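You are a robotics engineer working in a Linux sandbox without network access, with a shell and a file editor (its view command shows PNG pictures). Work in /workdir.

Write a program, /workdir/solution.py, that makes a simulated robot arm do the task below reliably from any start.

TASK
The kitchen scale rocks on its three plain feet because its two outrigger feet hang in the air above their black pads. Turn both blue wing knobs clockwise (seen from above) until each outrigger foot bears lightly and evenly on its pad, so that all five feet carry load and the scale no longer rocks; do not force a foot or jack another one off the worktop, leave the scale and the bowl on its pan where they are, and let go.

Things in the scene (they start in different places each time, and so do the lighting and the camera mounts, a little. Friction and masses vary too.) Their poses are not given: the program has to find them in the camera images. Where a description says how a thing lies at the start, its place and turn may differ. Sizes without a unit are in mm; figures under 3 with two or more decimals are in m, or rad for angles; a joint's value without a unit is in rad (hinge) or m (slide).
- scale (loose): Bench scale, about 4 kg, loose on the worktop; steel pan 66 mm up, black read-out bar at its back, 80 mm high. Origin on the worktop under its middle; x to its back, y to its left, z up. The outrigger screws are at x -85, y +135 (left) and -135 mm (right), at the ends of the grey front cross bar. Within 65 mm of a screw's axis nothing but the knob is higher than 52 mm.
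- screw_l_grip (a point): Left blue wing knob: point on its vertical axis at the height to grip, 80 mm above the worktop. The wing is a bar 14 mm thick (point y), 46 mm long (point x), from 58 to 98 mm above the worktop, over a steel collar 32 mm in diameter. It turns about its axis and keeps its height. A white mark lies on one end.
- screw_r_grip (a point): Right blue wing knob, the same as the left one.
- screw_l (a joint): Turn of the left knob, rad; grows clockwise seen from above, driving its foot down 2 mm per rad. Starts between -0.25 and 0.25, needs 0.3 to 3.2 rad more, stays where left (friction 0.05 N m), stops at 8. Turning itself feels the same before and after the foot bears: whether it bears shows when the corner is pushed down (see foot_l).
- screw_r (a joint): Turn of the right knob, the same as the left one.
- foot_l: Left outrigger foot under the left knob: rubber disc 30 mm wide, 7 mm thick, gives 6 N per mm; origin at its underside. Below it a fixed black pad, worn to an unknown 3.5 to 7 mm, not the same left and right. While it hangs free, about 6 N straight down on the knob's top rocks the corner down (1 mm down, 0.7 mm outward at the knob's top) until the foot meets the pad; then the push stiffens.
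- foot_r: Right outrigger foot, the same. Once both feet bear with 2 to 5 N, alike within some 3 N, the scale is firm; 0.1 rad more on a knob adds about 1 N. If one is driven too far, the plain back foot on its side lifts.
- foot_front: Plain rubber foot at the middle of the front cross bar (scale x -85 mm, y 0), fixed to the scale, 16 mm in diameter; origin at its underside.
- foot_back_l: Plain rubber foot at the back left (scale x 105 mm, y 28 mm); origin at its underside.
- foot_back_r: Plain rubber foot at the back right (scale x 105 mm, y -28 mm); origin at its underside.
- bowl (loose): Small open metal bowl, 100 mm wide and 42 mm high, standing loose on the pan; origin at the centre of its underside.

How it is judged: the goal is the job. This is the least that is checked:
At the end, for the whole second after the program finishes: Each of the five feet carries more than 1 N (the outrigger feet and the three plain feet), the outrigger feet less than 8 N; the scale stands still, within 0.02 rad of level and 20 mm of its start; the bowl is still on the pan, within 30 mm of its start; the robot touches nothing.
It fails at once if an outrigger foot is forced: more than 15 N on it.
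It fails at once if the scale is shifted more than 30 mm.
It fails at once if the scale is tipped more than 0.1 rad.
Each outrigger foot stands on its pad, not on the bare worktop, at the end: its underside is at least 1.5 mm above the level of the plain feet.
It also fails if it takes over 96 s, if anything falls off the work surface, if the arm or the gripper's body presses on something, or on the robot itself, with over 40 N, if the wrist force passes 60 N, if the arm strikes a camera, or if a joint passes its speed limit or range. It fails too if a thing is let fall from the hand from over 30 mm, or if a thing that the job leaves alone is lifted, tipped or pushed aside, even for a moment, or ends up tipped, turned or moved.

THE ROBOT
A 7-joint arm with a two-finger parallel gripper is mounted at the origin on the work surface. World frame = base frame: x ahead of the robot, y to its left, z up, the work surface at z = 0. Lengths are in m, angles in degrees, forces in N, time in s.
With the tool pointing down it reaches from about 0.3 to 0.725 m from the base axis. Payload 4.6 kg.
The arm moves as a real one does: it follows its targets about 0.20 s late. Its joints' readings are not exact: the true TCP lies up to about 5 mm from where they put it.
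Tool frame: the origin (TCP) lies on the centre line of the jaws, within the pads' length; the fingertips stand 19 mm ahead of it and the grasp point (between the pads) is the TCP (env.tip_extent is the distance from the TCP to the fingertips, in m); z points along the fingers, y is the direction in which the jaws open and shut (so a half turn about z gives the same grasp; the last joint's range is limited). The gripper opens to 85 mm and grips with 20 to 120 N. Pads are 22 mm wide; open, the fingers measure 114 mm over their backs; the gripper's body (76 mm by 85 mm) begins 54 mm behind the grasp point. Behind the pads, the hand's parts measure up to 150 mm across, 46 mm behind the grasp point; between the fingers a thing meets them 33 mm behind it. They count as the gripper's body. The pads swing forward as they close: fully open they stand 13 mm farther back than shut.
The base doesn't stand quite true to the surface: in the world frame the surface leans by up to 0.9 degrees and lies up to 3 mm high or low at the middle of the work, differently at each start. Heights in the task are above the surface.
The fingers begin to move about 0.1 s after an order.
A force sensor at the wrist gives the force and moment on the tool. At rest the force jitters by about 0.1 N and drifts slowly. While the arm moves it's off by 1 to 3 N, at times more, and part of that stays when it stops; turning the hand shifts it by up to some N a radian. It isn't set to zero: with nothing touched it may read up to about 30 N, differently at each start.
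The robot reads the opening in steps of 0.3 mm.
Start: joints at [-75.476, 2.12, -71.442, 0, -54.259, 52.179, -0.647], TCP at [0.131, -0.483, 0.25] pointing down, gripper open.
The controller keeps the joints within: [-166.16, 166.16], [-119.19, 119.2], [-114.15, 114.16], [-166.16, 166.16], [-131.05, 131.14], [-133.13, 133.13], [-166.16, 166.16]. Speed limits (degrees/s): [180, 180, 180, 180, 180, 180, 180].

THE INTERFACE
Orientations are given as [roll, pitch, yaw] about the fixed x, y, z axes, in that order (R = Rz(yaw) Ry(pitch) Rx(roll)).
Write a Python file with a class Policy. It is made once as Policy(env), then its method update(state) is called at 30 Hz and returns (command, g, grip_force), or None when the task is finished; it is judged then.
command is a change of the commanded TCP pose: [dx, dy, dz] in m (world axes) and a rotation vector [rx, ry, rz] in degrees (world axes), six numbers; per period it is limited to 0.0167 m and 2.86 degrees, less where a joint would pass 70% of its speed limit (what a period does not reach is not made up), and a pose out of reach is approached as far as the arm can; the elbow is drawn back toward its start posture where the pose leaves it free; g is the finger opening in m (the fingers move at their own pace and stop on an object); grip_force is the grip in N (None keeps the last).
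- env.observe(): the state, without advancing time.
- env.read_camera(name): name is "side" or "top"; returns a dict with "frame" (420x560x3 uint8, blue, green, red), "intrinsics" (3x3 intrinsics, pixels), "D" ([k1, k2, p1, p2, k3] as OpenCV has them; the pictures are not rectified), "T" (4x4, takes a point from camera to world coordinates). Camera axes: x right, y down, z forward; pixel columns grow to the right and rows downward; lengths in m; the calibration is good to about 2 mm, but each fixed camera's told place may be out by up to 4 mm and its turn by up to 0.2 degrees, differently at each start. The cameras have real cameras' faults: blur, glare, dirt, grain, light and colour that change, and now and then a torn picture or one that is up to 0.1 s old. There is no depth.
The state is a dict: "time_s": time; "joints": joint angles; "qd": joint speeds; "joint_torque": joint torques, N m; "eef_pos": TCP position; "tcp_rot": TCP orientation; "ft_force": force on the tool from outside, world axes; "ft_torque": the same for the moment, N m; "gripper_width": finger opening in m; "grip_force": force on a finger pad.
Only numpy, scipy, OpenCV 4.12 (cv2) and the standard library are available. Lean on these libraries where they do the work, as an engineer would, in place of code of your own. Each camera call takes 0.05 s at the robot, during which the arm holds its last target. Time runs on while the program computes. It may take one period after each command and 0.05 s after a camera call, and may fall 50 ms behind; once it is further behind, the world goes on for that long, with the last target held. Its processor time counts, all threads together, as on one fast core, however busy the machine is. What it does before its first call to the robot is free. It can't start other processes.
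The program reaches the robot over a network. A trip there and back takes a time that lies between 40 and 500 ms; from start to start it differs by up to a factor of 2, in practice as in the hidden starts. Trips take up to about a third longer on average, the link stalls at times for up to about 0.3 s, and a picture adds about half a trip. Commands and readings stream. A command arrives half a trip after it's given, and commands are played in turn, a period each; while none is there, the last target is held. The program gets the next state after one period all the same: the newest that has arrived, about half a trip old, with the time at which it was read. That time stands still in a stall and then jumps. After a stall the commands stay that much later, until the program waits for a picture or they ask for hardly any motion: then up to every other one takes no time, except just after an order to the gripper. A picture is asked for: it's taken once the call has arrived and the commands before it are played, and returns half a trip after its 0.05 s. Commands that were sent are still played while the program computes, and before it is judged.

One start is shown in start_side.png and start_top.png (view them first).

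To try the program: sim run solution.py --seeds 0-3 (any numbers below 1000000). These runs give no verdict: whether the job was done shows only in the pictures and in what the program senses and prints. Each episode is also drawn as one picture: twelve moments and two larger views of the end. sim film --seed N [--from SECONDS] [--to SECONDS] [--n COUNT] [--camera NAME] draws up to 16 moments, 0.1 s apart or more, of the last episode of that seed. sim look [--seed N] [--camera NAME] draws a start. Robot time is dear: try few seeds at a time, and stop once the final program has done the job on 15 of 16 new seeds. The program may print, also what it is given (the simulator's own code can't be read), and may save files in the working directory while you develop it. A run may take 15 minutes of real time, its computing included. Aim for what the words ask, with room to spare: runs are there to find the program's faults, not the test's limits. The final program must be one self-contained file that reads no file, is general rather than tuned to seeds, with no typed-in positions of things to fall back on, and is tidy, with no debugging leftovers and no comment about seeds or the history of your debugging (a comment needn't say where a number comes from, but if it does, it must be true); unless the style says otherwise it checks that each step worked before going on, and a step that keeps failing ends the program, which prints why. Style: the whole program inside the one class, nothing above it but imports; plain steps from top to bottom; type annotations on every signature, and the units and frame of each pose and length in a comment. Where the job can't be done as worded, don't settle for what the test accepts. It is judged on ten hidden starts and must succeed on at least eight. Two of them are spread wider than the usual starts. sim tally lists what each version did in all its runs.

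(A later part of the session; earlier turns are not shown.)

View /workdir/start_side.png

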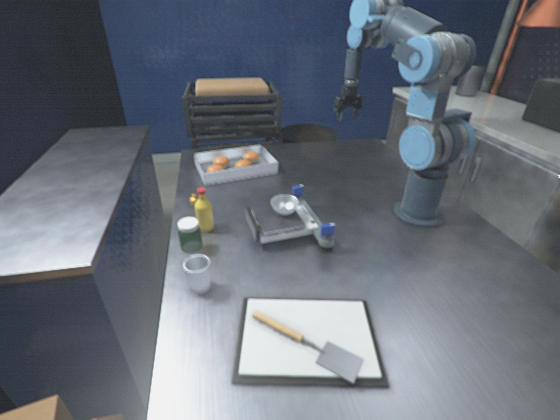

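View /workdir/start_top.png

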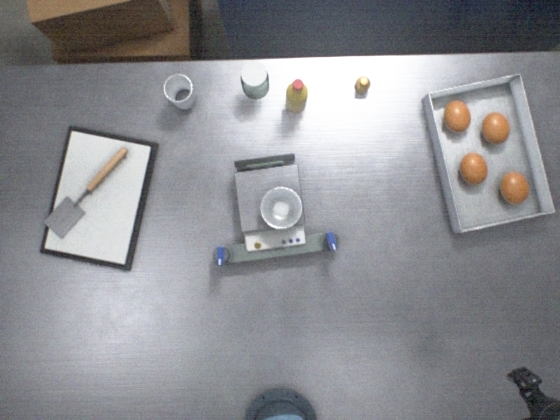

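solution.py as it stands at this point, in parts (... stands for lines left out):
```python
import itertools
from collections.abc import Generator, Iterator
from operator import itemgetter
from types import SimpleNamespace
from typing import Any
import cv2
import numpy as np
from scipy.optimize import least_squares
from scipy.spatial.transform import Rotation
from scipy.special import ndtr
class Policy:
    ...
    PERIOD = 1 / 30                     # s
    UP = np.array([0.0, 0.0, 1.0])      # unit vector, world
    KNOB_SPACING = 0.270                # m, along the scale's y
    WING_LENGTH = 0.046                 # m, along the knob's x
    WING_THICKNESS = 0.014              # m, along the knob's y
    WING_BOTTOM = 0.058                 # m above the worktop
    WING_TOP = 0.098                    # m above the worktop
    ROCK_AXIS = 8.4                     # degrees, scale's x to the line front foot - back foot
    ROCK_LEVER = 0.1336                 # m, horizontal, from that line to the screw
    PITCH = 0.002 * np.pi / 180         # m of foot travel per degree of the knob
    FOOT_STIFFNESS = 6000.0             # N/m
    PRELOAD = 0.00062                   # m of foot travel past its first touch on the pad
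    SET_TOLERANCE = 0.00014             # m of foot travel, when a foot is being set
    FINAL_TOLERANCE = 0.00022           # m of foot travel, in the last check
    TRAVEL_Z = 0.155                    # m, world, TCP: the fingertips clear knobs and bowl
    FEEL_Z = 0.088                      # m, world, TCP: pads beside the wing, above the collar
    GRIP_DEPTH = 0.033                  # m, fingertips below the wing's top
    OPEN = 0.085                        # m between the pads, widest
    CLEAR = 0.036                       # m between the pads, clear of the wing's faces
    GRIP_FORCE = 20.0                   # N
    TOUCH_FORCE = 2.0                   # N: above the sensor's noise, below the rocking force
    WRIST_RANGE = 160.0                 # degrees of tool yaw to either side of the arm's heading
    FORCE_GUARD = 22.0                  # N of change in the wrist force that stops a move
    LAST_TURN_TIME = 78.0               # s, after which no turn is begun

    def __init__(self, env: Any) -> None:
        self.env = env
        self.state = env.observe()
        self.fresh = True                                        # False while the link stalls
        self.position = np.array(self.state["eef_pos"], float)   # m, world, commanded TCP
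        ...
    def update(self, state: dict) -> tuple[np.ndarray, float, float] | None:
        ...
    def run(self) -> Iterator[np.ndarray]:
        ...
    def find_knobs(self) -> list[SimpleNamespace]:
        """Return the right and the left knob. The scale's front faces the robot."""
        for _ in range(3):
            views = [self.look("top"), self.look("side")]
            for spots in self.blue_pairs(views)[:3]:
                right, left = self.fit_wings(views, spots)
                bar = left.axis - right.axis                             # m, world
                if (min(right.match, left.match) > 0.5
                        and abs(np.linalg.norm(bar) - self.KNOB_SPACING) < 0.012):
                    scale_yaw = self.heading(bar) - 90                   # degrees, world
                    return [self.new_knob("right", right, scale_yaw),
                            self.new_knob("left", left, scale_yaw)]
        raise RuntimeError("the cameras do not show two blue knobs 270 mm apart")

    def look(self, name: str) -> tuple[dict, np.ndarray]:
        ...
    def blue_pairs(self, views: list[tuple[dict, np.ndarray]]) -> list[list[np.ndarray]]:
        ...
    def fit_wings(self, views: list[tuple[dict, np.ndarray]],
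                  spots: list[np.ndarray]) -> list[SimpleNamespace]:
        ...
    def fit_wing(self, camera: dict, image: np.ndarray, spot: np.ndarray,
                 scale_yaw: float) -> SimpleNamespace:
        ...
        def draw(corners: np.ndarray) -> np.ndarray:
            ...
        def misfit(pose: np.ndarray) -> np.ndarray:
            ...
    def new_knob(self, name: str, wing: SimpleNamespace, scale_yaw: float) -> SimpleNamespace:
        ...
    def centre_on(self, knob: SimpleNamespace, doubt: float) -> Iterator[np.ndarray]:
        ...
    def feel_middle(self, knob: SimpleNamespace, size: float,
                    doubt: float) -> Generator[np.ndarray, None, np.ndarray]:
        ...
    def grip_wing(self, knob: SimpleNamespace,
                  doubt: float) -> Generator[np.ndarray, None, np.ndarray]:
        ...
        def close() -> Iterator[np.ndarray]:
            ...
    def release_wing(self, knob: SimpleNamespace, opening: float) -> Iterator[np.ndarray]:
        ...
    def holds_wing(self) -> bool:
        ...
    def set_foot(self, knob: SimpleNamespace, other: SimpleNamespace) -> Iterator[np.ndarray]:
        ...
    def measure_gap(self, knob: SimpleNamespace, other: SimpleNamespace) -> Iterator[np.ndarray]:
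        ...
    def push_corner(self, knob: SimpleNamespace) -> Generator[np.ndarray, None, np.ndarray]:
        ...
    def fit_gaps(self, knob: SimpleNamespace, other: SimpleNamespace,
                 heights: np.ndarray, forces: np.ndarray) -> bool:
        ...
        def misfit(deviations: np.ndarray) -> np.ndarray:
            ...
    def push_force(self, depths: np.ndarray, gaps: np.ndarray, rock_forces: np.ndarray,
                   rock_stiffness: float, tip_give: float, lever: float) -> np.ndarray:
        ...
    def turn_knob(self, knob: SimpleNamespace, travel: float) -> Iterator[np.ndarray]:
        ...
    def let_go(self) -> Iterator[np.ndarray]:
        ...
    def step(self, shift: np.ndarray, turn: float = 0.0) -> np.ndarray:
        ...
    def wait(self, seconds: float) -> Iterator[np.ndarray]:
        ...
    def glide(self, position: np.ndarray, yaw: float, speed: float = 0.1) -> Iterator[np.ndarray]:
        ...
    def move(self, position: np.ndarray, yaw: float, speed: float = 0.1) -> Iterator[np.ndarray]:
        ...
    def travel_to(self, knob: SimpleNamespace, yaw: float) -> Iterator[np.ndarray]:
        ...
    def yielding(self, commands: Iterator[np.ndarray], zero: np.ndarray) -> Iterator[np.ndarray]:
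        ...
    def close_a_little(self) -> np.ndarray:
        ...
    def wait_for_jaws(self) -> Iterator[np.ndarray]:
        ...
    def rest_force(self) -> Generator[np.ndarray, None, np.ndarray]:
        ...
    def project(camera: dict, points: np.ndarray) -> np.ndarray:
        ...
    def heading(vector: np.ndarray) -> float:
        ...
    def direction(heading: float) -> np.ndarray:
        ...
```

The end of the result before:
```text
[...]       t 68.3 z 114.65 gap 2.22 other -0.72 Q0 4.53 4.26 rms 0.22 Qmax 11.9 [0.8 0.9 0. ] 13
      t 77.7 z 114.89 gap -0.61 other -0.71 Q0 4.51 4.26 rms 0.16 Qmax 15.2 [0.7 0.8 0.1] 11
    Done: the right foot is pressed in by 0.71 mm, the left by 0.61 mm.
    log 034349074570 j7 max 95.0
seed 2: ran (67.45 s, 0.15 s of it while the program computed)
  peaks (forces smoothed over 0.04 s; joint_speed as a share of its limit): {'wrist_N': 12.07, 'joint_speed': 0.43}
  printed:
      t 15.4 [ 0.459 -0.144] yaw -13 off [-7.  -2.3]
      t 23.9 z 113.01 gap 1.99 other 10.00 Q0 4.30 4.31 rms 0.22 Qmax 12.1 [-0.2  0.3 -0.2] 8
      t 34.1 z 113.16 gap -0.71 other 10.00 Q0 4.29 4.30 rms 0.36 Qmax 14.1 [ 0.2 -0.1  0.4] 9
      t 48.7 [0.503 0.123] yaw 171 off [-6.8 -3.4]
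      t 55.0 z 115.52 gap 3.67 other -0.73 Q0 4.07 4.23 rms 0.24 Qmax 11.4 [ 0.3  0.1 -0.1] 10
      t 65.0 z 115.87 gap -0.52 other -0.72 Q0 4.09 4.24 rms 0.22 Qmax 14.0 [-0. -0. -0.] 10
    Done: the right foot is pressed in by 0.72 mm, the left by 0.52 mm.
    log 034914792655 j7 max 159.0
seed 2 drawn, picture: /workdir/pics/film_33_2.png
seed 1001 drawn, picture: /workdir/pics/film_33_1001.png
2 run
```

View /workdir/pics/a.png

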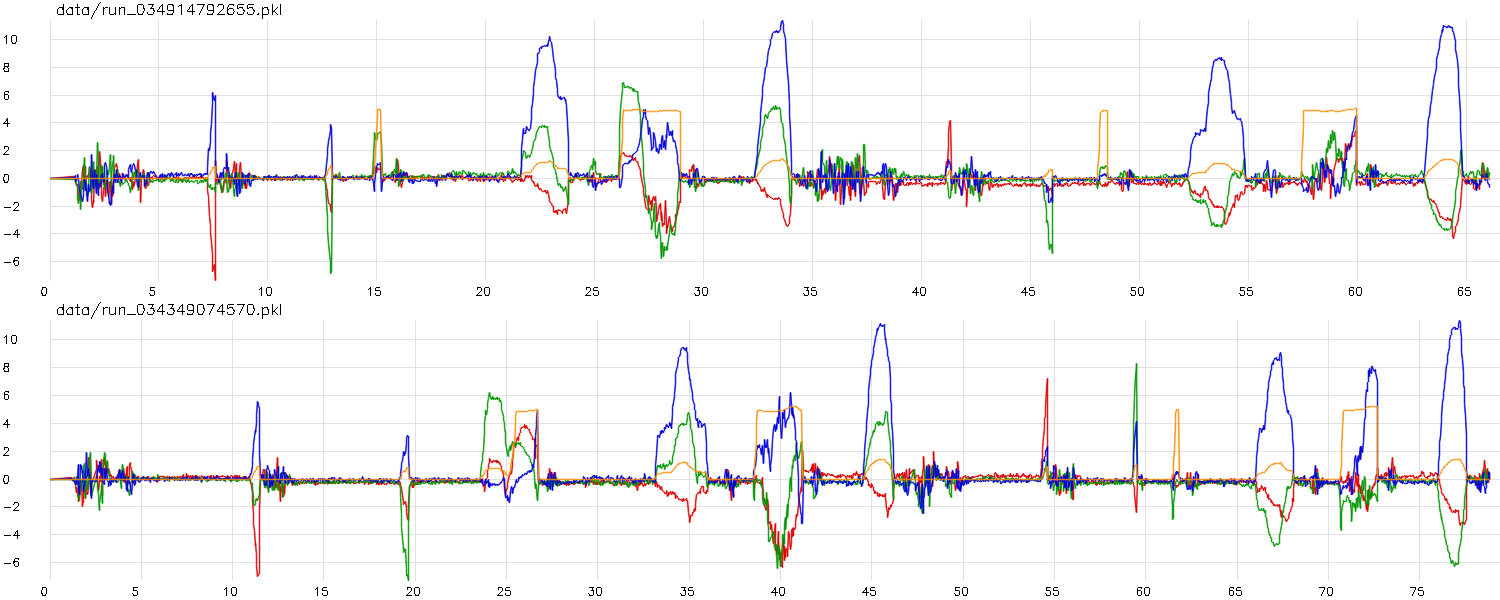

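```bash
cd /workdir; cat > dev/v5.py <<'E'
import sys,pickle,glob,cv2,numpy as np,types
sys.path.insert(0,'.');from solution import Policy
np.set_printoptions(precision=3,suppress=True)
P=Policy.__new__(Policy)
fr=pickle.load(open(sorted(glob.glob('data/grab*'))[-1],'rb'))[0];V=[(fr[c][0],np.median([x['frame'] for x in fr[c]],0).astype(np.float32)) for c in('top','side')]
u=P.project(V[0][0],np.array([[.432,-.256,.08]]))[0];Y,X=np.mgrid[:420,:560]
V[0]=(V[0][0],np.clip(V[0][1]+100*np.exp(-((X-u[0]-10)**2+(Y-u[1]-15)**2)/(2*55**2))[...,None],0,255).round().astype(np.float32))
pr=P.blue_pairs(V);print(pr)
for p in pr: print(P.fit_wings(V,p))
E
python3 dev/v5.py
```

```text
[[array([ 0.436, -0.252,  0.   ]), array([0.436, 0.012, 0.   ])]]
[namespace(axis=array([ 0.434, -0.247,  0.   ]), yaw=np.float64(-20.0), match=np.float64(0.8870236946500193), contrast=0.0), namespace(axis=array([0.43 , 0.009, 0.   ]), yaw=np.float64(2.4290100235462924), match=np.float64(0.8048588409871206), contrast=np.float32(0.50694555))]
```

```bash
cd /workdir; sed -i 's/self.KNOB_SPACING) < 0.012):/self.KNOB_SPACING) < 0.018):/; s/LAST_TURN_TIME = 78.0/LAST_TURN_TIME = 80.0/' solution.py; sed -n '70,280p;425,540p' solution.py; sim run solution.py --seeds 2000-2003 | grep -v drawn
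```

```text

    def run(self) -> Iterator[np.ndarray]:
        try:
            right, left = self.find_knobs()

            yield from self.centre_on(right, doubt=0.012 + right.haze)               # m
            yield from self.measure_gap(right, left)
            yield from self.set_foot(right, left)

            # Camera and arm err nearly alike at both knobs, so the second search is narrower.
            left.axis = left.seen + right.axis - right.seen              # m, world
            left.touch_z, left.z_doubt = right.touch_z, 0.008            # m, world
            yield from self.centre_on(left, doubt=0.006 + right.haze + left.haze)    # m
            yield from self.measure_gap(left, right)
            yield from self.set_foot(left, right)

            # The pushes on the left knob have measured the right foot once more.
            if abs(right.gap + self.PRELOAD) > self.FINAL_TOLERANCE:
                yield from self.travel_to(right, right.yaw)
                yield from self.set_foot(right, left)
            print(f"Done: the right foot is pressed in by {-1000 * right.gap:.2f} mm, "
                  f"the left by {-1000 * left.gap:.2f} mm.")
        except RuntimeError as reason:
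            print(f"Stopped: {reason}.")
        yield from self.let_go()

    # ---- Step 1: find the knobs in the pictures ----

    def find_knobs(self) -> list[SimpleNamespace]:
        """Return the right and the left knob. The scale's front faces the robot."""
        for _ in range(3):
            views = [self.look("top"), self.look("side")]
            for spots in self.blue_pairs(views)[:3]:
                right, left = self.fit_wings(views, spots)
                bar = left.axis - right.axis                             # m, world
                if (min(right.match, left.match) > 0.5
                        and abs(np.linalg.norm(bar) - self.KNOB_SPACING) < 0.018):
                    scale_yaw = self.heading(bar) - 90                   # degrees, world
                    return [self.new_knob("right", right, scale_yaw),
                            self.new_knob("left", left, scale_yaw)]
        raise RuntimeError("the cameras do not show two blue knobs 270 mm apart")

    def look(self, name: str) -> tuple[dict, np.ndarray]:
        """A camera's calibration and the median of three pictures, against grain and tears."""
        shots = [self.env.read_camera(name) for _ in range(3)]
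        return shots[0], np.median([shot["frame"] for shot in shots], axis=0).astype(np.float32)

    def blue_pairs(self, views: list[tuple[dict, np.ndarray]]) -> list[list[np.ndarray]]:
        """Blue spots a knob spacing apart, as [right, left] (m, world), bluest pair first."""
        # Both pictures' blueness is summed on a grid (m, world) at the wings' middle height.
        x, y = np.mgrid[0.20:0.76:0.004, -0.60:0.60:0.004]
        grid = np.c_[x.ravel(), y.ravel(), np.full(x.size, (self.WING_BOTTOM + self.WING_TOP) / 2)]
        score = np.zeros(x.shape, np.float32)
        for camera, image in views:
            smooth = cv2.GaussianBlur(image, (0, 0), 1.5)
            blue = (smooth[..., 0] - smooth[..., 1:].max(axis=2)) / (smooth[..., 0] + 20)
            blue = np.maximum(blue, np.median(blue))
            small = cv2.morphologyEx(blue, cv2.MORPH_TOPHAT, np.ones((25, 25), np.uint8))
            pixels = self.project(camera, grid).reshape(*x.shape, 2).astype(np.float32)
            score += cv2.remap(cv2.GaussianBlur(small, (0, 0), 3), pixels, None, cv2.INTER_LINEAR)
        peaks = (score == cv2.dilate(score, np.ones((17, 17), np.uint8))) & (score > 0.04)
        spots = zip(score[peaks], grid[peaks.ravel()] * [1, 1, 0])
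        pairs = [(a[0] * b[0], sorted([a[1], b[1]], key=self.heading))
                 for a, b in itertools.combinations(spots, 2)
                 if abs(np.linalg.norm(a[1] - b[1]) - self.KNOB_SPACING) < 0.030]
        return [pair for _, pair in sorted(pairs, key=itemgetter(0), reverse=True)]

    def fit_wings(self, views: list[tuple[dict, np.ndarray]],
                  spots: list[np.ndarray]) -> list[SimpleNamespace]:
        """Fit both spots (m, world) from the top, or from the side where glare hides one."""
        scale_yaw = self.heading(spots[1] - spots[0]) - 90               # degrees, world
        wings = [self.fit_wing(*views[0], spot, scale_yaw) for spot in spots]
        worse, better = np.argsort([wing.contrast for wing in wings])
        if wings[worse].match < 0.7 or wings[worse].contrast < 0.03:
            from_side = [self.fit_wing(*views[1], spot, scale_yaw) for spot in spots]
            shift = wings[better].axis - from_side[better].axis          # m, world, top less side
            wings[worse].axis = from_side[worse].axis + shift            # m, world
            wings[worse].match, wings[worse].contrast = from_side[worse].match, 0.0
        return wings

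    def fit_wing(self, camera: dict, image: np.ndarray, spot: np.ndarray,
                 scale_yaw: float) -> SimpleNamespace:
        """Fit a drawn knob to the picture near spot (m, world) and scale_yaw (degrees, world)."""
        half = 14                                                        # pixels
        middle = np.round(self.project(camera, spot[None] + self.WING_TOP * self.UP)[0])
        steps = np.arange(-half, half + 1.0)
        pixels = np.stack(np.meshgrid(steps, steps), axis=-1).reshape(-1, 2)
        patch = cv2.getRectSubPix(image, (len(steps), len(steps)), tuple(middle)).reshape(-1, 3)
        patch = patch / (np.median(patch, axis=0) + 1.0)
        seen = np.c_[patch[:, 0] - patch[:, 1:].mean(axis=1), 0.35 * patch.mean(axis=1)]

        # Corners (m, knob frame) of the wing, its top, its white mark and the boss below it.
        ends = (-self.WING_LENGTH / 2, self.WING_LENGTH / 2)
        faces = (-self.WING_THICKNESS / 2, self.WING_THICKNESS / 2)
        parts = [list(itertools.product(ends, faces, (self.WING_BOTTOM, self.WING_TOP))),
                 list(itertools.product(ends, faces, (self.WING_TOP,))),
                 list(itertools.product((-0.021, -0.006), (-0.003, 0.003), (self.WING_TOP,))),
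                 [0.025 * self.direction(angle) + 0.045 * self.UP for angle in range(0, 360, 30)]]

        def draw(corners: np.ndarray) -> np.ndarray:
            """Blurred mask of the convex part with these corners (m, world)."""
            points = self.project(camera, corners) - middle
            hull = points[cv2.convexHull(points.astype(np.float32), returnPoints=False)[:, 0]]
            edges = np.roll(hull, -1, axis=0) - hull
            inward = np.c_[-edges[:, 1], edges[:, 0]] / np.linalg.norm(edges, axis=1)[:, None]
            return ndtr((pixels @ inward.T - (inward * hull).sum(axis=1)) / 1.1).prod(axis=1)

        def misfit(pose: np.ndarray) -> np.ndarray:
            """Picture less drawing for the knob at pose [x, y, yaw] (m and degrees, world)."""
            turn = Rotation.from_euler("z", pose[2], degrees=True)
            wing, top, mark, boss = (draw(turn.apply(part) + [*pose[:2], 0]) for part in parts)
            behind = np.c_[np.ones(len(pixels)), pixels, boss] * (1 - wing)[:, None]
            layers = np.c_[wing, top, mark, behind]
            return (seen - layers @ np.linalg.lstsq(layers, seen, rcond=None)[0]).ravel()

        guesses = [np.r_[spot[:2], scale_yaw + turn] for turn in range(-20, 21, 10)]
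        guess = guesses[np.argmin([np.sum(misfit(pose) ** 2) for pose in guesses])]
        fit = least_squares(misfit, guess, x_scale=[0.002, 0.002, 6.0], max_nfev=20)
        variance = np.sum((seen - seen.mean(axis=0)) ** 2)
        return SimpleNamespace(
            axis=np.r_[fit.x[:2], 0.0],                                  # m, world
            yaw=fit.x[2],                                                # degrees, world
            match=(variance - 2 * fit.cost) / (variance + 1e-6),         # share explained
            contrast=np.ptp(seen[:, 0]))                                 # of the blue

    def new_knob(self, name: str, wing: SimpleNamespace, scale_yaw: float) -> SimpleNamespace:
        """What is known of a knob from its fitted wing and scale_yaw (degrees, world)."""
        side = 1 if name == "left" else -1
        outward = scale_yaw + side * (90 + self.ROCK_AXIS)               # degrees, world
        slant = self.WING_TOP / self.ROCK_LEVER
        # A faint wing's outline is not trusted; it starts within 15 degrees of the scale's x.
        faint = wing.contrast < 0.25
        return SimpleNamespace(
            name=name,
            seen=wing.axis,                 # m, world, z = 0: its axis as the camera has it
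            axis=wing.axis,                 # m, world, z = 0: its axis as the arm has it
            haze=0.007 if faint else 0.0,   # m of extra room that the jaws leave it at first
            yaw=scale_yaw if faint else wing.yaw,             # degrees, world: along the wing
            path=slant * self.direction(outward) - self.UP,   # world: top's travel per m down
            touch_z=self.WING_TOP + self.env.tip_extent,      # m, world: TCP, tips on its top
            z_doubt=0.011,                  # m by which touch_z may be out
            gap=0.010,                      # m from foot to pad, scale level; preload if below 0
            driven=0.0,                     # m that the foot has been screwed down
            rock_force=5.0)                 # N on its top that lift a back foot

    # ---- Step 2: find a knob's axis by touch ----

    def centre_on(self, knob: SimpleNamespace, doubt: float) -> Iterator[np.ndarray]:
        """Feel for the wing's end and its face, then square it; doubt (m) bounds the search."""
        # Of the two grasps, the one that leaves the wrist more room to turn clockwise.
        highest = self.heading(knob.axis) + self.WRIST_RANGE             # degrees, world
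        knob.yaw = highest - (highest - knob.yaw) % 180
        yield from self.travel_to(knob, knob.yaw - 90)
        for yaw, size in ((knob.yaw - 90, self.WING_LENGTH), (knob.yaw, self.WING_THICKNESS)):
            yield from self.move(knob.axis + self.FEEL_Z * self.UP, yaw)
            knob.axis = yield from self.feel_middle(knob, size, doubt)
        yield from self.move(knob.axis + self.FEEL_Z * self.UP, knob.yaw)
        yield from self.grip_wing(knob, doubt=0.0035 + knob.haze)        # m
        yield from self.release_wing(knob, self.CLEAR)

    def feel_middle(self, knob: SimpleNamespace, size: float,
                    doubt: float) -> Generator[np.ndarray, None, np.ndarray]:
        """Close the jaws until a pad meets the wing, which measures size (m) between them.

        Returns the wing's middle along the jaws' travel (m, world, z = 0).
        """
        jaw_axis = self.direction(self.yaw + 90)                         # unit vector, world
        self.opening = min(size + 2 * doubt, self.OPEN)                  # m between the pads
        zero = yield from self.rest_force()
        middle = np.r_[self.state["eef_pos"][:2], 0.0]                   # m, world
        push = 0.0                                                       # N along jaw_axis
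        while abs(push) < 1.2 and self.state["grip_force"] < 2.0:
            if self.state["gripper_width"] < size - 0.003:
                raise RuntimeError(f"the jaws do not find the {knob.name} knob")
            yield self.close_a_little()
            push = (self.state["ft_force"] - zero) @ jaw_axis
        # A wing that lies a little askew meets the pad early.
        slack = max(self.state["gripper_width"] - size - 0.0008, 0.0)    # m
        give = push / 10000.0                                            # m, of arm and scale
        self.opening = min(size + slack + 0.022, self.OPEN)              # m between the pads
        yield from self.wait(0.1)
        return middle + (np.sign(push) * slack / 2 + give) * jaw_axis

    def grip_wing(self, knob: SimpleNamespace,
                  doubt: float) -> Generator[np.ndarray, None, np.ndarray]:
        """Close gently from doubt (m) off each face; return the free force reading (N, world)."""
        self.opening = self.WING_THICKNESS + 2 * doubt                   # m between the pads
        zero = yield from self.rest_force()

        def close() -> Iterator[np.ndarray]:
            """The jaws pause while the hand gives way to a side load."""
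            for hold in self.wait(10.0):
                side_load = np.linalg.norm((self.state["ft_force"] - zero)[:2])      # N
                if side_load < 3.0 and self.holds_wing():
                    return
                yield self.close_a_little() if side_load < 4.0 else hold
            raise RuntimeError(f"the jaws do not get a clean hold of the {knob.name} wing")

        yield from self.yielding(close(), zero)
        self.opening = self.WING_THICKNESS - 0.003                       # m, ordered, to keep hold
        return zero

    def release_wing(self, knob: SimpleNamespace, opening: float) -> Iterator[np.ndarray]:
        """Note where the hand has settled on the knob and open the jaws to opening (m)."""
        if not self.holds_wing():
            raise RuntimeError(f"the jaws have lost the {knob.name} wing")
        knob.axis = np.r_[self.position[:2], 0.0]                        # m, world
        self.opening = opening
        yield from self.wait_for_jaws()

    def holds_wing(self) -> bool:
        while True:
            knob.yaw = np.clip(self.yaw - angle, lowest, highest)        # degrees, world
            angle -= self.yaw - knob.yaw
            finished = abs(angle) < 1.0
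            zero = yield from self.grip_wing(knob, doubt=0.0015)         # m
            yield from self.yielding(self.move(self.position, knob.yaw), zero)
            yield from self.release_wing(knob, self.CLEAR if finished else self.OPEN)
            if finished:
                break
            yield from self.move(self.position, self.yaw + 180 * np.sign(angle))
        knob.driven += travel - angle * self.PITCH
        knob.gap -= travel - angle * self.PITCH

    # ---- Step 4: let go ----

    def let_go(self) -> Iterator[np.ndarray]:
        """Open the jaws and rise straight up, clear of the scale."""
        self.opening = max(self.opening, self.CLEAR)
        yield from self.wait(0.2)
        while self.position[2] < self.TRAVEL_Z:
            yield self.step(0.06 * self.PERIOD * self.UP)
        yield from self.wait(0.3)

    # ---- Motion ----

    def step(self, shift: np.ndarray, turn: float = 0.0) -> np.ndarray:
        """The command that shifts the TCP (m, world) and turns it (degrees about world z)."""
        self.position = self.position + shift
        self.yaw += turn
        return np.r_[shift, 0.0, 0.0, turn]

    def wait(self, seconds: float) -> Iterator[np.ndarray]:
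        for _ in range(round(seconds / self.PERIOD)):
            yield np.zeros(6)

    def glide(self, position: np.ndarray, yaw: float, speed: float = 0.1) -> Iterator[np.ndarray]:
        """Order a straight move to position (m, world) and yaw (degrees, world); speed in m/s."""
        shift, turn = position - self.position, yaw - self.yaw
        ramp = 7                                                         # periods
        count = ramp + int(max(np.linalg.norm(shift) / speed, abs(turn) / 78) / self.PERIOD)
        rising = np.minimum(np.arange(1, count + 1), ramp)
        shares = np.minimum(rising, rising[::-1])
        zero = np.array(self.state["ft_force"])
        for share in shares / shares.sum():
            if np.linalg.norm(self.state["ft_force"] - zero) > self.FORCE_GUARD:
                raise RuntimeError("the hand meets an unexpected force")
            yield self.step(share * shift, share * turn)

    def move(self, position: np.ndarray, yaw: float, speed: float = 0.1) -> Iterator[np.ndarray]:
        """Glide to position (m, world) and yaw (degrees, world) and wait until the arm is there."""
        for _ in range(3):
            yield from self.glide(position, yaw, speed)
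            for hold in self.wait(1.5):
                yaw_error = (self.state["tcp_rot"][2] - yaw + 180) % 360 - 180       # degrees
                distance = np.linalg.norm(self.state["eef_pos"] - self.position)     # m
                if distance < 0.001 and abs(yaw_error) < 0.4:
                    return
                yield hold
            # The controller drops what a period does not reach, so go on from the reading.
            self.position, self.yaw = np.array(self.state["eef_pos"]), yaw + yaw_error
        raise RuntimeError(f"the arm does not reach {np.round(position, 3)}")

    def travel_to(self, knob: SimpleNamespace, yaw: float) -> Iterator[np.ndarray]:
        """Rise, open the jaws and go above the knob, arriving at yaw (degrees, world)."""
        self.opening = self.OPEN
        if self.position[2] < self.TRAVEL_Z:
            yield from self.glide(np.r_[self.position[:2], self.TRAVEL_Z], self.yaw)
        yield from self.move(knob.axis + self.TRAVEL_Z * self.UP, yaw, speed=0.3)

    def yielding(self, commands: Iterator[np.ndarray], zero: np.ndarray) -> Iterator[np.ndarray]:
        """Play commands while giving way to any force beyond the reading zero (N, world)."""
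        for command in commands:
            load = self.state["ft_force"] - zero                         # N, world
            velocity = 0.00018 * (load - np.clip(load, -1.0, 1.0))       # m/s, world
            yield command + self.step(self.fresh * velocity * self.PERIOD)

    def close_a_little(self) -> np.ndarray:
        """Close for one period, staying near the reading so that a stall cannot shove the scale."""
        if self.opening > self.state["gripper_width"] - 0.0018:          # m between the pads
            self.opening = max(self.opening - 0.007 * self.PERIOD, 0.0)  # m, at 7 mm/s
        return np.zeros(6)

    def wait_for_jaws(self) -> Iterator[np.ndarray]:
        """Wait until the jaws have the ordered opening or have shut on something."""
        for hold in self.wait(2.5):
            excess = self.state["gripper_width"] - self.opening          # m
            if abs(excess) < 0.001 or (excess > 0 and self.state["grip_force"] > 0.7 * self.GRIP_FORCE):
                return
            yield hold
        raise RuntimeError("the jaws do not follow their order")

    def rest_force(self) -> Generator[np.ndarray, None, np.ndarray]:
        """Hold still and return what the force sensor reads (N, world)."""
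        readings = []
        for hold in self.wait(0.3):
            yield hold
            readings.append(self.state["ft_force"])
        return np.median(readings[3:], axis=0)

    # ---- Geometry ----

    @staticmethod
    def project(camera: dict, points: np.ndarray) -> np.ndarray:
        """Pixels [column, row] of points (m, world)."""
        pose = np.asarray(camera["T"])                                   # m, camera to world
        return cv2.projectPoints((points - pose[:3, 3]) @ pose[:3, :3], np.zeros(3), np.zeros(3),
                                 np.asarray(camera["intrinsics"]),
                                 np.asarray(camera["D"], float))[0][:, 0]

    @staticmethod
    def heading(vector: np.ndarray) -> float:
        """Angle (degrees about z) from the world's x to a world vector."""
        return float(np.degrees(np.arctan2(vector[1], vector[0])))

    @staticmethod
    def direction(heading: float) -> np.ndarray:
seed 2000: ran (68.68 s, 0.15 s of it while the program computed)
  peaks (forces smoothed over 0.04 s; joint_speed as a share of its limit): {'wrist_N': 12.47, 'joint_speed': 0.43}
  printed:
    right foot: gap 4.29 mm
    right foot: preload 0.52 mm
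    left foot: gap 1.49 mm
    left foot: preload 0.70 mm
    Done: the right foot is pressed in by 0.62 mm, the left by 0.70 mm.
seed 2001: ran (64.66 s, 0.13 s of it while the program computed)
  peaks (forces smoothed over 0.04 s; joint_speed as a share of its limit): {'wrist_N': 11.72, 'joint_speed': 0.43}
  printed:
    right foot: gap 2.52 mm
    right foot: preload 0.57 mm
    left foot: gap 1.27 mm
    left foot: preload 0.69 mm
    Done: the right foot is pressed in by 0.62 mm, the left by 0.69 mm.
seed 2002: ran (77.13 s, 0.11 s of it while the program computed)
  peaks (forces smoothed over 0.04 s; joint_speed as a share of its limit): {'wrist_N': 12.71, 'joint_speed': 0.43}
  printed:
    right foot: gap 3.49 mm
    right foot: preload 0.56 mm
    left foot: gap 3.14 mm
    left foot: preload 0.62 mm
    Done: the right foot is pressed in by 0.61 mm, the left by 0.62 mm.
seed 2003: ran (69.97 s, 0.15 s of it while the program computed)
  peaks (forces smoothed over 0.04 s; joint_speed as a share of its limit): {'wrist_N': 11.87, 'joint_speed': 0.43}
  printed:
    right foot: gap 2.02 mm
    right foot: preload 0.70 mm
    left foot: gap 3.63 mm
    left foot: preload 0.60 mm
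    Done: the right foot is pressed in by 0.67 mm, the left by 0.60 mm.
4 run
```

```bash
cd /workdir; sim run solution.py --seeds 2004-2009 | tee dev/o1.txt | grep -v printed; if [ $(grep -c Done dev/o1.txt) = 6 ]; then sim run solution.py --seeds 2010-2015 | grep -v printed; fi
```

```text
seed 2004: ran (68.23 s, 0.13 s of it while the program computed)
  peaks (forces smoothed over 0.04 s; joint_speed as a share of its limit): {'wrist_N': 12.11, 'joint_speed': 0.43}
    right foot: gap 2.44 mm
    right foot: preload 0.65 mm
    left foot: gap 2.16 mm
    left foot: preload 0.67 mm
    Done: the right foot is pressed in by 0.64 mm, the left by 0.67 mm.
seed 2005: ran (66.11 s, 0.12 s of it while the program computed)
  peaks (forces smoothed over 0.04 s; joint_speed as a share of its limit): {'wrist_N': 12.69, 'joint_speed': 0.43}
    right foot: gap 3.02 mm
    right foot: preload 0.66 mm
    left foot: gap 2.14 mm
    left foot: preload 0.58 mm
    Done: the right foot is pressed in by 0.69 mm, the left by 0.58 mm.
seed 2006: ran (68.29 s, 0.14 s of it while the program computed)
  peaks (forces smoothed over 0.04 s; joint_speed as a share of its limit): {'wrist_N': 12.15, 'joint_speed': 0.43}
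    right foot: gap 1.84 mm
    right foot: preload 0.66 mm
    left foot: gap 4.21 mm
    left foot: preload 0.64 mm
    Done: the right foot is pressed in by 0.64 mm, the left by 0.64 mm.
seed 2007: ran (66.56 s, 0.15 s of it while the program computed)
  peaks (forces smoothed over 0.04 s; joint_speed as a share of its limit): {'wrist_N': 12.42, 'joint_speed': 0.43}
    right foot: gap 3.83 mm
    right foot: preload 0.66 mm
    left foot: gap 1.74 mm
    left foot: preload 0.62 mm
    Done: the right foot is pressed in by 0.68 mm, the left by 0.62 mm.
seed 2008: ran (69.62 s, 0.12 s of it while the program computed)
  peaks (forces smoothed over 0.04 s; joint_speed as a share of its limit): {'wrist_N': 13.18, 'joint_speed': 0.43}
    right foot: gap 1.83 mm
    right foot: preload 0.66 mm
    left foot: gap 1.91 mm
    left foot: preload 0.62 mm
    Done: the right foot is pressed in by 0.65 mm, the left by 0.62 mm.
seed 2009: ran (65.43 s, 0.11 s of it while the program computed)
  peaks (forces smoothed over 0.04 s; joint_speed as a share of its limit): {'wrist_N': 12.48, 'joint_speed': 0.43}
    right foot: gap 3.70 mm
    right foot: preload 0.63 mm
    left foot: gap 1.59 mm
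    left foot: preload 0.64 mm
    Done: the right foot is pressed in by 0.67 mm, the left by 0.64 mm.
seed 2004 drawn, picture: /workdir/pics/film_43_2004.png
seed 2005 drawn, picture: /workdir/pics/film_43_2005.png
seed 2006 drawn, picture: /workdir/pics/film_43_2006.png
seed 2007 drawn, picture: /workdir/pics/film_43_2007.png
seed 2008 drawn, picture: /workdir/pics/film_43_2008.png
seed 2009 drawn, picture: /workdir/pics/film_43_2009.png
6 run
seed 2010: ran (69.62 s, 0.13 s of it while the program computed)
  peaks (forces smoothed over 0.04 s; joint_speed as a share of its limit): {'wrist_N': 12.67, 'joint_speed': 0.43}
    right foot: gap 3.91 mm
    right foot: preload 0.69 mm
    left foot: gap 2.05 mm
    left foot: preload 0.69 mm
    Done: the right foot is pressed in by 0.69 mm, the left by 0.69 mm.
seed 2011: ran (67.06 s, 0.12 s of it while the program computed)
  peaks (forces smoothed over 0.04 s; joint_speed as a share of its limit): {'wrist_N': 12.31, 'joint_speed': 0.43}
    right foot: gap 3.21 mm
    right foot: preload 0.60 mm
    left foot: gap 1.78 mm
    left foot: preload 0.59 mm
    Done: the right foot is pressed in by 0.64 mm, the left by 0.59 mm.
seed 2012: ran (65.41 s, 0.13 s of it while the program computed)
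  peaks (forces smoothed over 0.04 s; joint_speed as a share of its limit): {'wrist_N': 12.55, 'joint_speed': 0.43}
    right foot: gap 1.99 mm
    right foot: preload 0.57 mm
    left foot: gap 3.30 mm
    left foot: preload 0.69 mm
    Done: the right foot is pressed in by 0.61 mm, the left by 0.69 mm.
seed 2013: ran (65.5 s, 0.13 s of it while the program computed)
  peaks (forces smoothed over 0.04 s; joint_speed as a share of its limit): {'wrist_N': 12.77, 'joint_speed': 0.43}
    right foot: gap 2.51 mm
    right foot: preload 0.63 mm
    left foot: gap 2.31 mm
    left foot: preload 0.70 mm
    Done: the right foot is pressed in by 0.66 mm, the left by 0.70 mm.
seed 2014: ran (64.43 s, 0.1 s of it while the program computed)
  peaks (forces smoothed over 0.04 s; joint_speed as a share of its limit): {'wrist_N': 12.78, 'joint_speed': 0.43}
    right foot: gap 1.09 mm
    right foot: preload 0.69 mm
    left foot: gap 2.51 mm
    left foot: preload 0.58 mm
    Done: the right foot is pressed in by 0.66 mm, the left by 0.58 mm.
seed 2015: ran (66.18 s, 0.11 s of it while the program computed)
  peaks (forces smoothed over 0.04 s; joint_speed as a share of its limit): {'wrist_N': 13.06, 'joint_speed': 0.43}
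    right foot: gap 0.91 mm
    right foot: preload 0.65 mm
    left foot: gap 2.60 mm
    left foot: preload 0.72 mm
    Done: the right foot is pressed in by 0.65 mm, the left by 0.72 mm.
seed 2010 drawn, picture: /workdir/pics/film_49_2010.png
seed 2011 drawn, picture: /workdir/pics/film_49_2011.png
seed 2012 drawn, picture: /workdir/pics/film_49_2012.png
seed 2013 drawn, picture: /workdir/pics/film_49_2013.png
seed 2014 drawn, picture: /workdir/pics/film_49_2014.png
seed 2015 drawn, picture: /workdir/pics/film_49_2015.png
6 run
```

View /workdir/pics/film_37_2002.png

```bash
cd /workdir; sim tally; python3 -c "
import cv2,glob,numpy as np
I=[cv2.resize(cv2.imread(f)[675:],(800,300),interpolation=cv2.INTER_AREA)[:, 60:740] for f in sorted(glob.glob('pics/film_*_20??.png'),key=lambda f:f[-8:])]
I+=[I[0]*0]*2
cv2.imwrite('pics/ends.png',np.vstack([np.hstack(I[i:i+3]) for i in range(0,18,3)]))"
```

View /workdir/pics/ends.png

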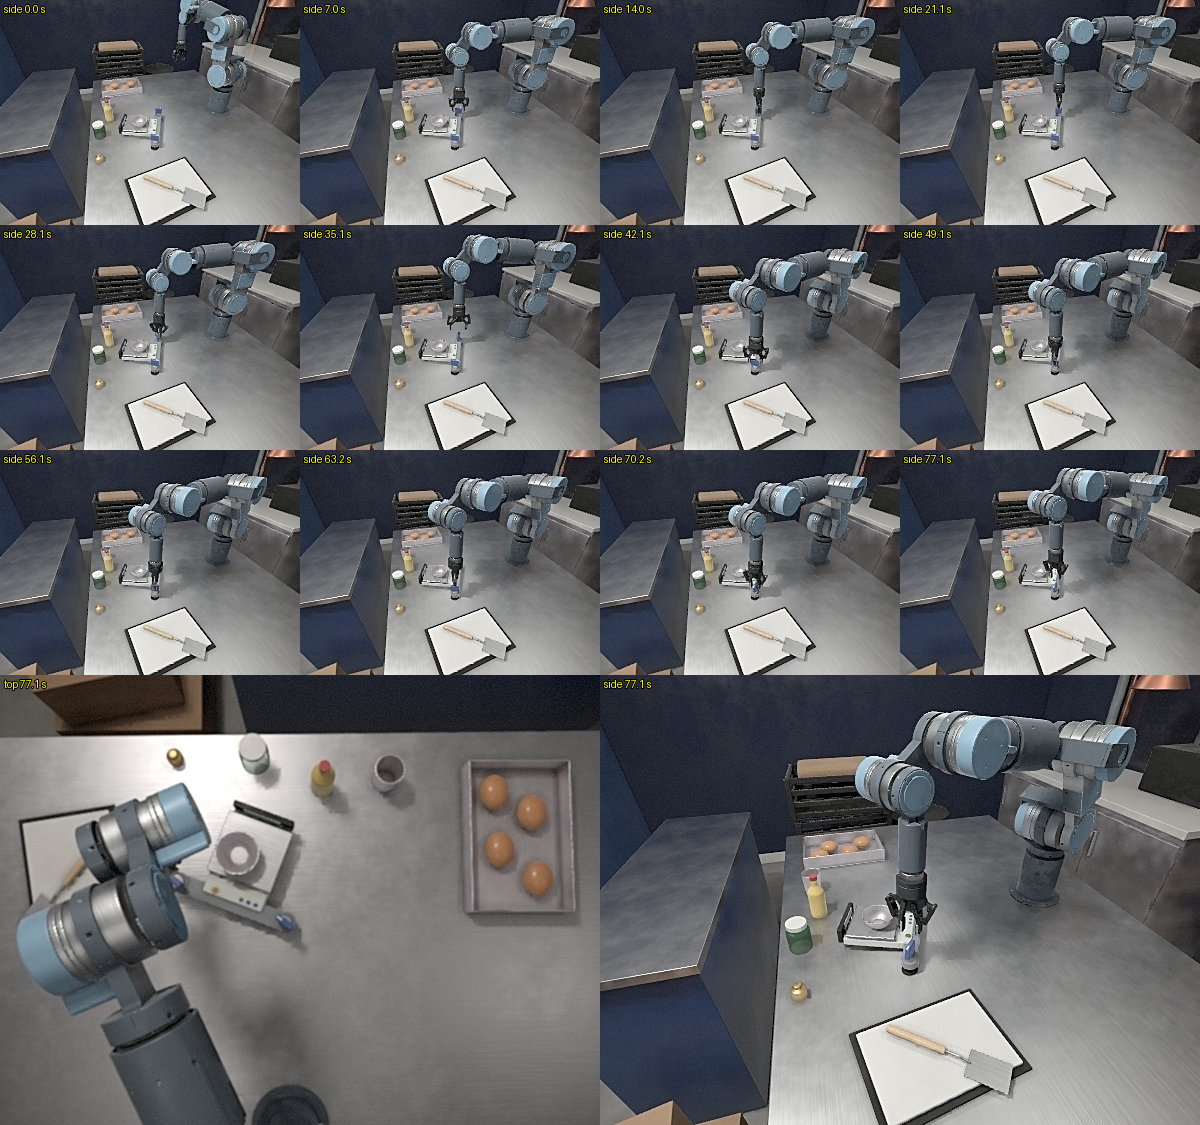

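```text
version 1, dev/grab.py: 11 runs, on seeds 0-9,1001; peak wrist force 0 N, highest fall 0 mm, largest shift of a thing to be left alone 0 mm
version 2, dev/exp1.py: 1 runs, on seeds 2; peak wrist force 19 N, highest fall 0 mm, largest shift of a thing to be left alone 0 mm
version 3, dev/logged.py: 3 runs, on seeds 2-4; peak wrist force 14 N, highest fall 0 mm, largest shift of a thing to be left alone 0 mm
version 4, dev/logged.py: 4 runs, on seeds 3-6; peak wrist force 13 N, highest fall 0 mm, largest shift of a thing to be left alone 0 mm
version 5, dev/logged.py: 3 runs, on seeds 4-6; peak wrist force 13 N, highest fall 0 mm, largest shift of a thing to be left alone 0 mm
version 6, dev/logged.py: 4 runs, on seeds 8,125,134,144; peak wrist force 13 N, highest fall 0 mm, largest shift of a thing to be left alone 0 mm
version 7, solution.py: 4 runs, on seeds 1000-1003; peak wrist force 14 N, highest fall 0 mm, largest shift of a thing to be left alone 0 mm
version 8, dev/logged.py: 1 runs, on seeds 1001; peak wrist force 14 N, highest fall 0 mm, largest shift of a thing to be left alone 0 mm
version 9, dev/logged.py: 2 runs, on seeds 2,1001; peak wrist force 13 N, highest fall 0 mm, largest shift of a thing to be left alone 0 mm
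version 10, solution.py as it stands: 16 runs, on seeds 2000-2015; peak wrist force 13 N, highest fall 0 mm, largest shift of a thing to be left alone 0 mm
```

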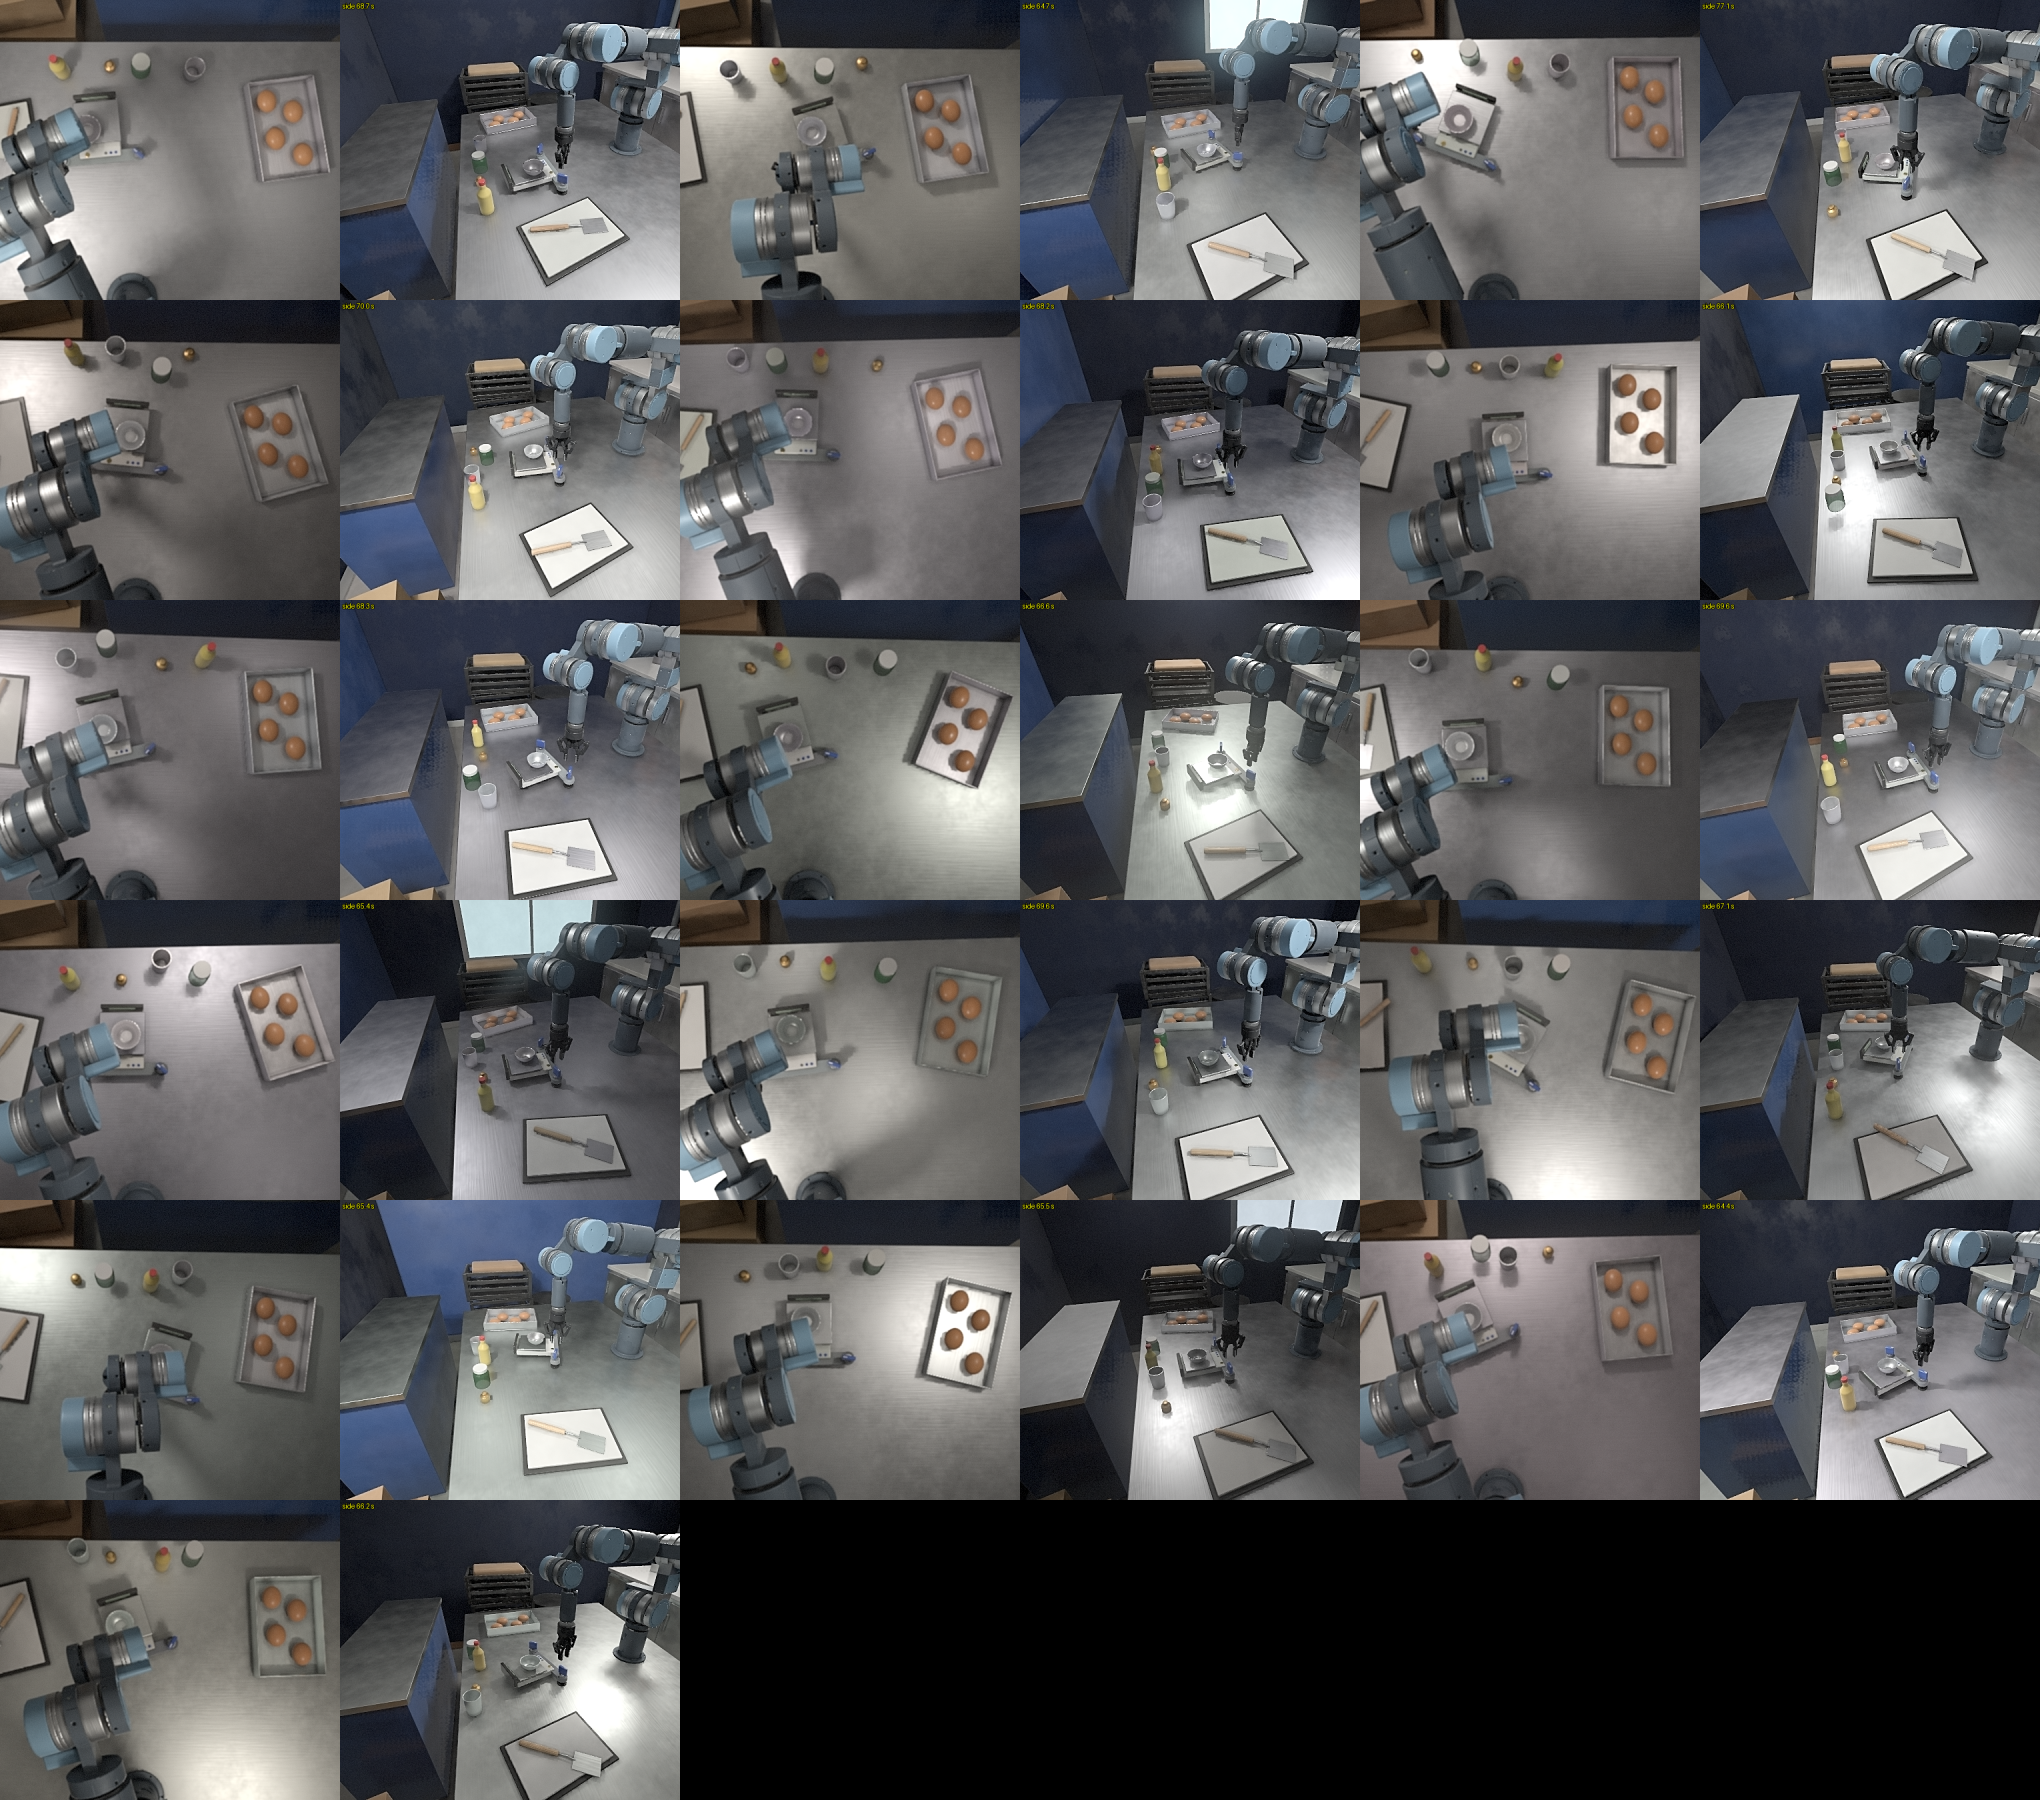

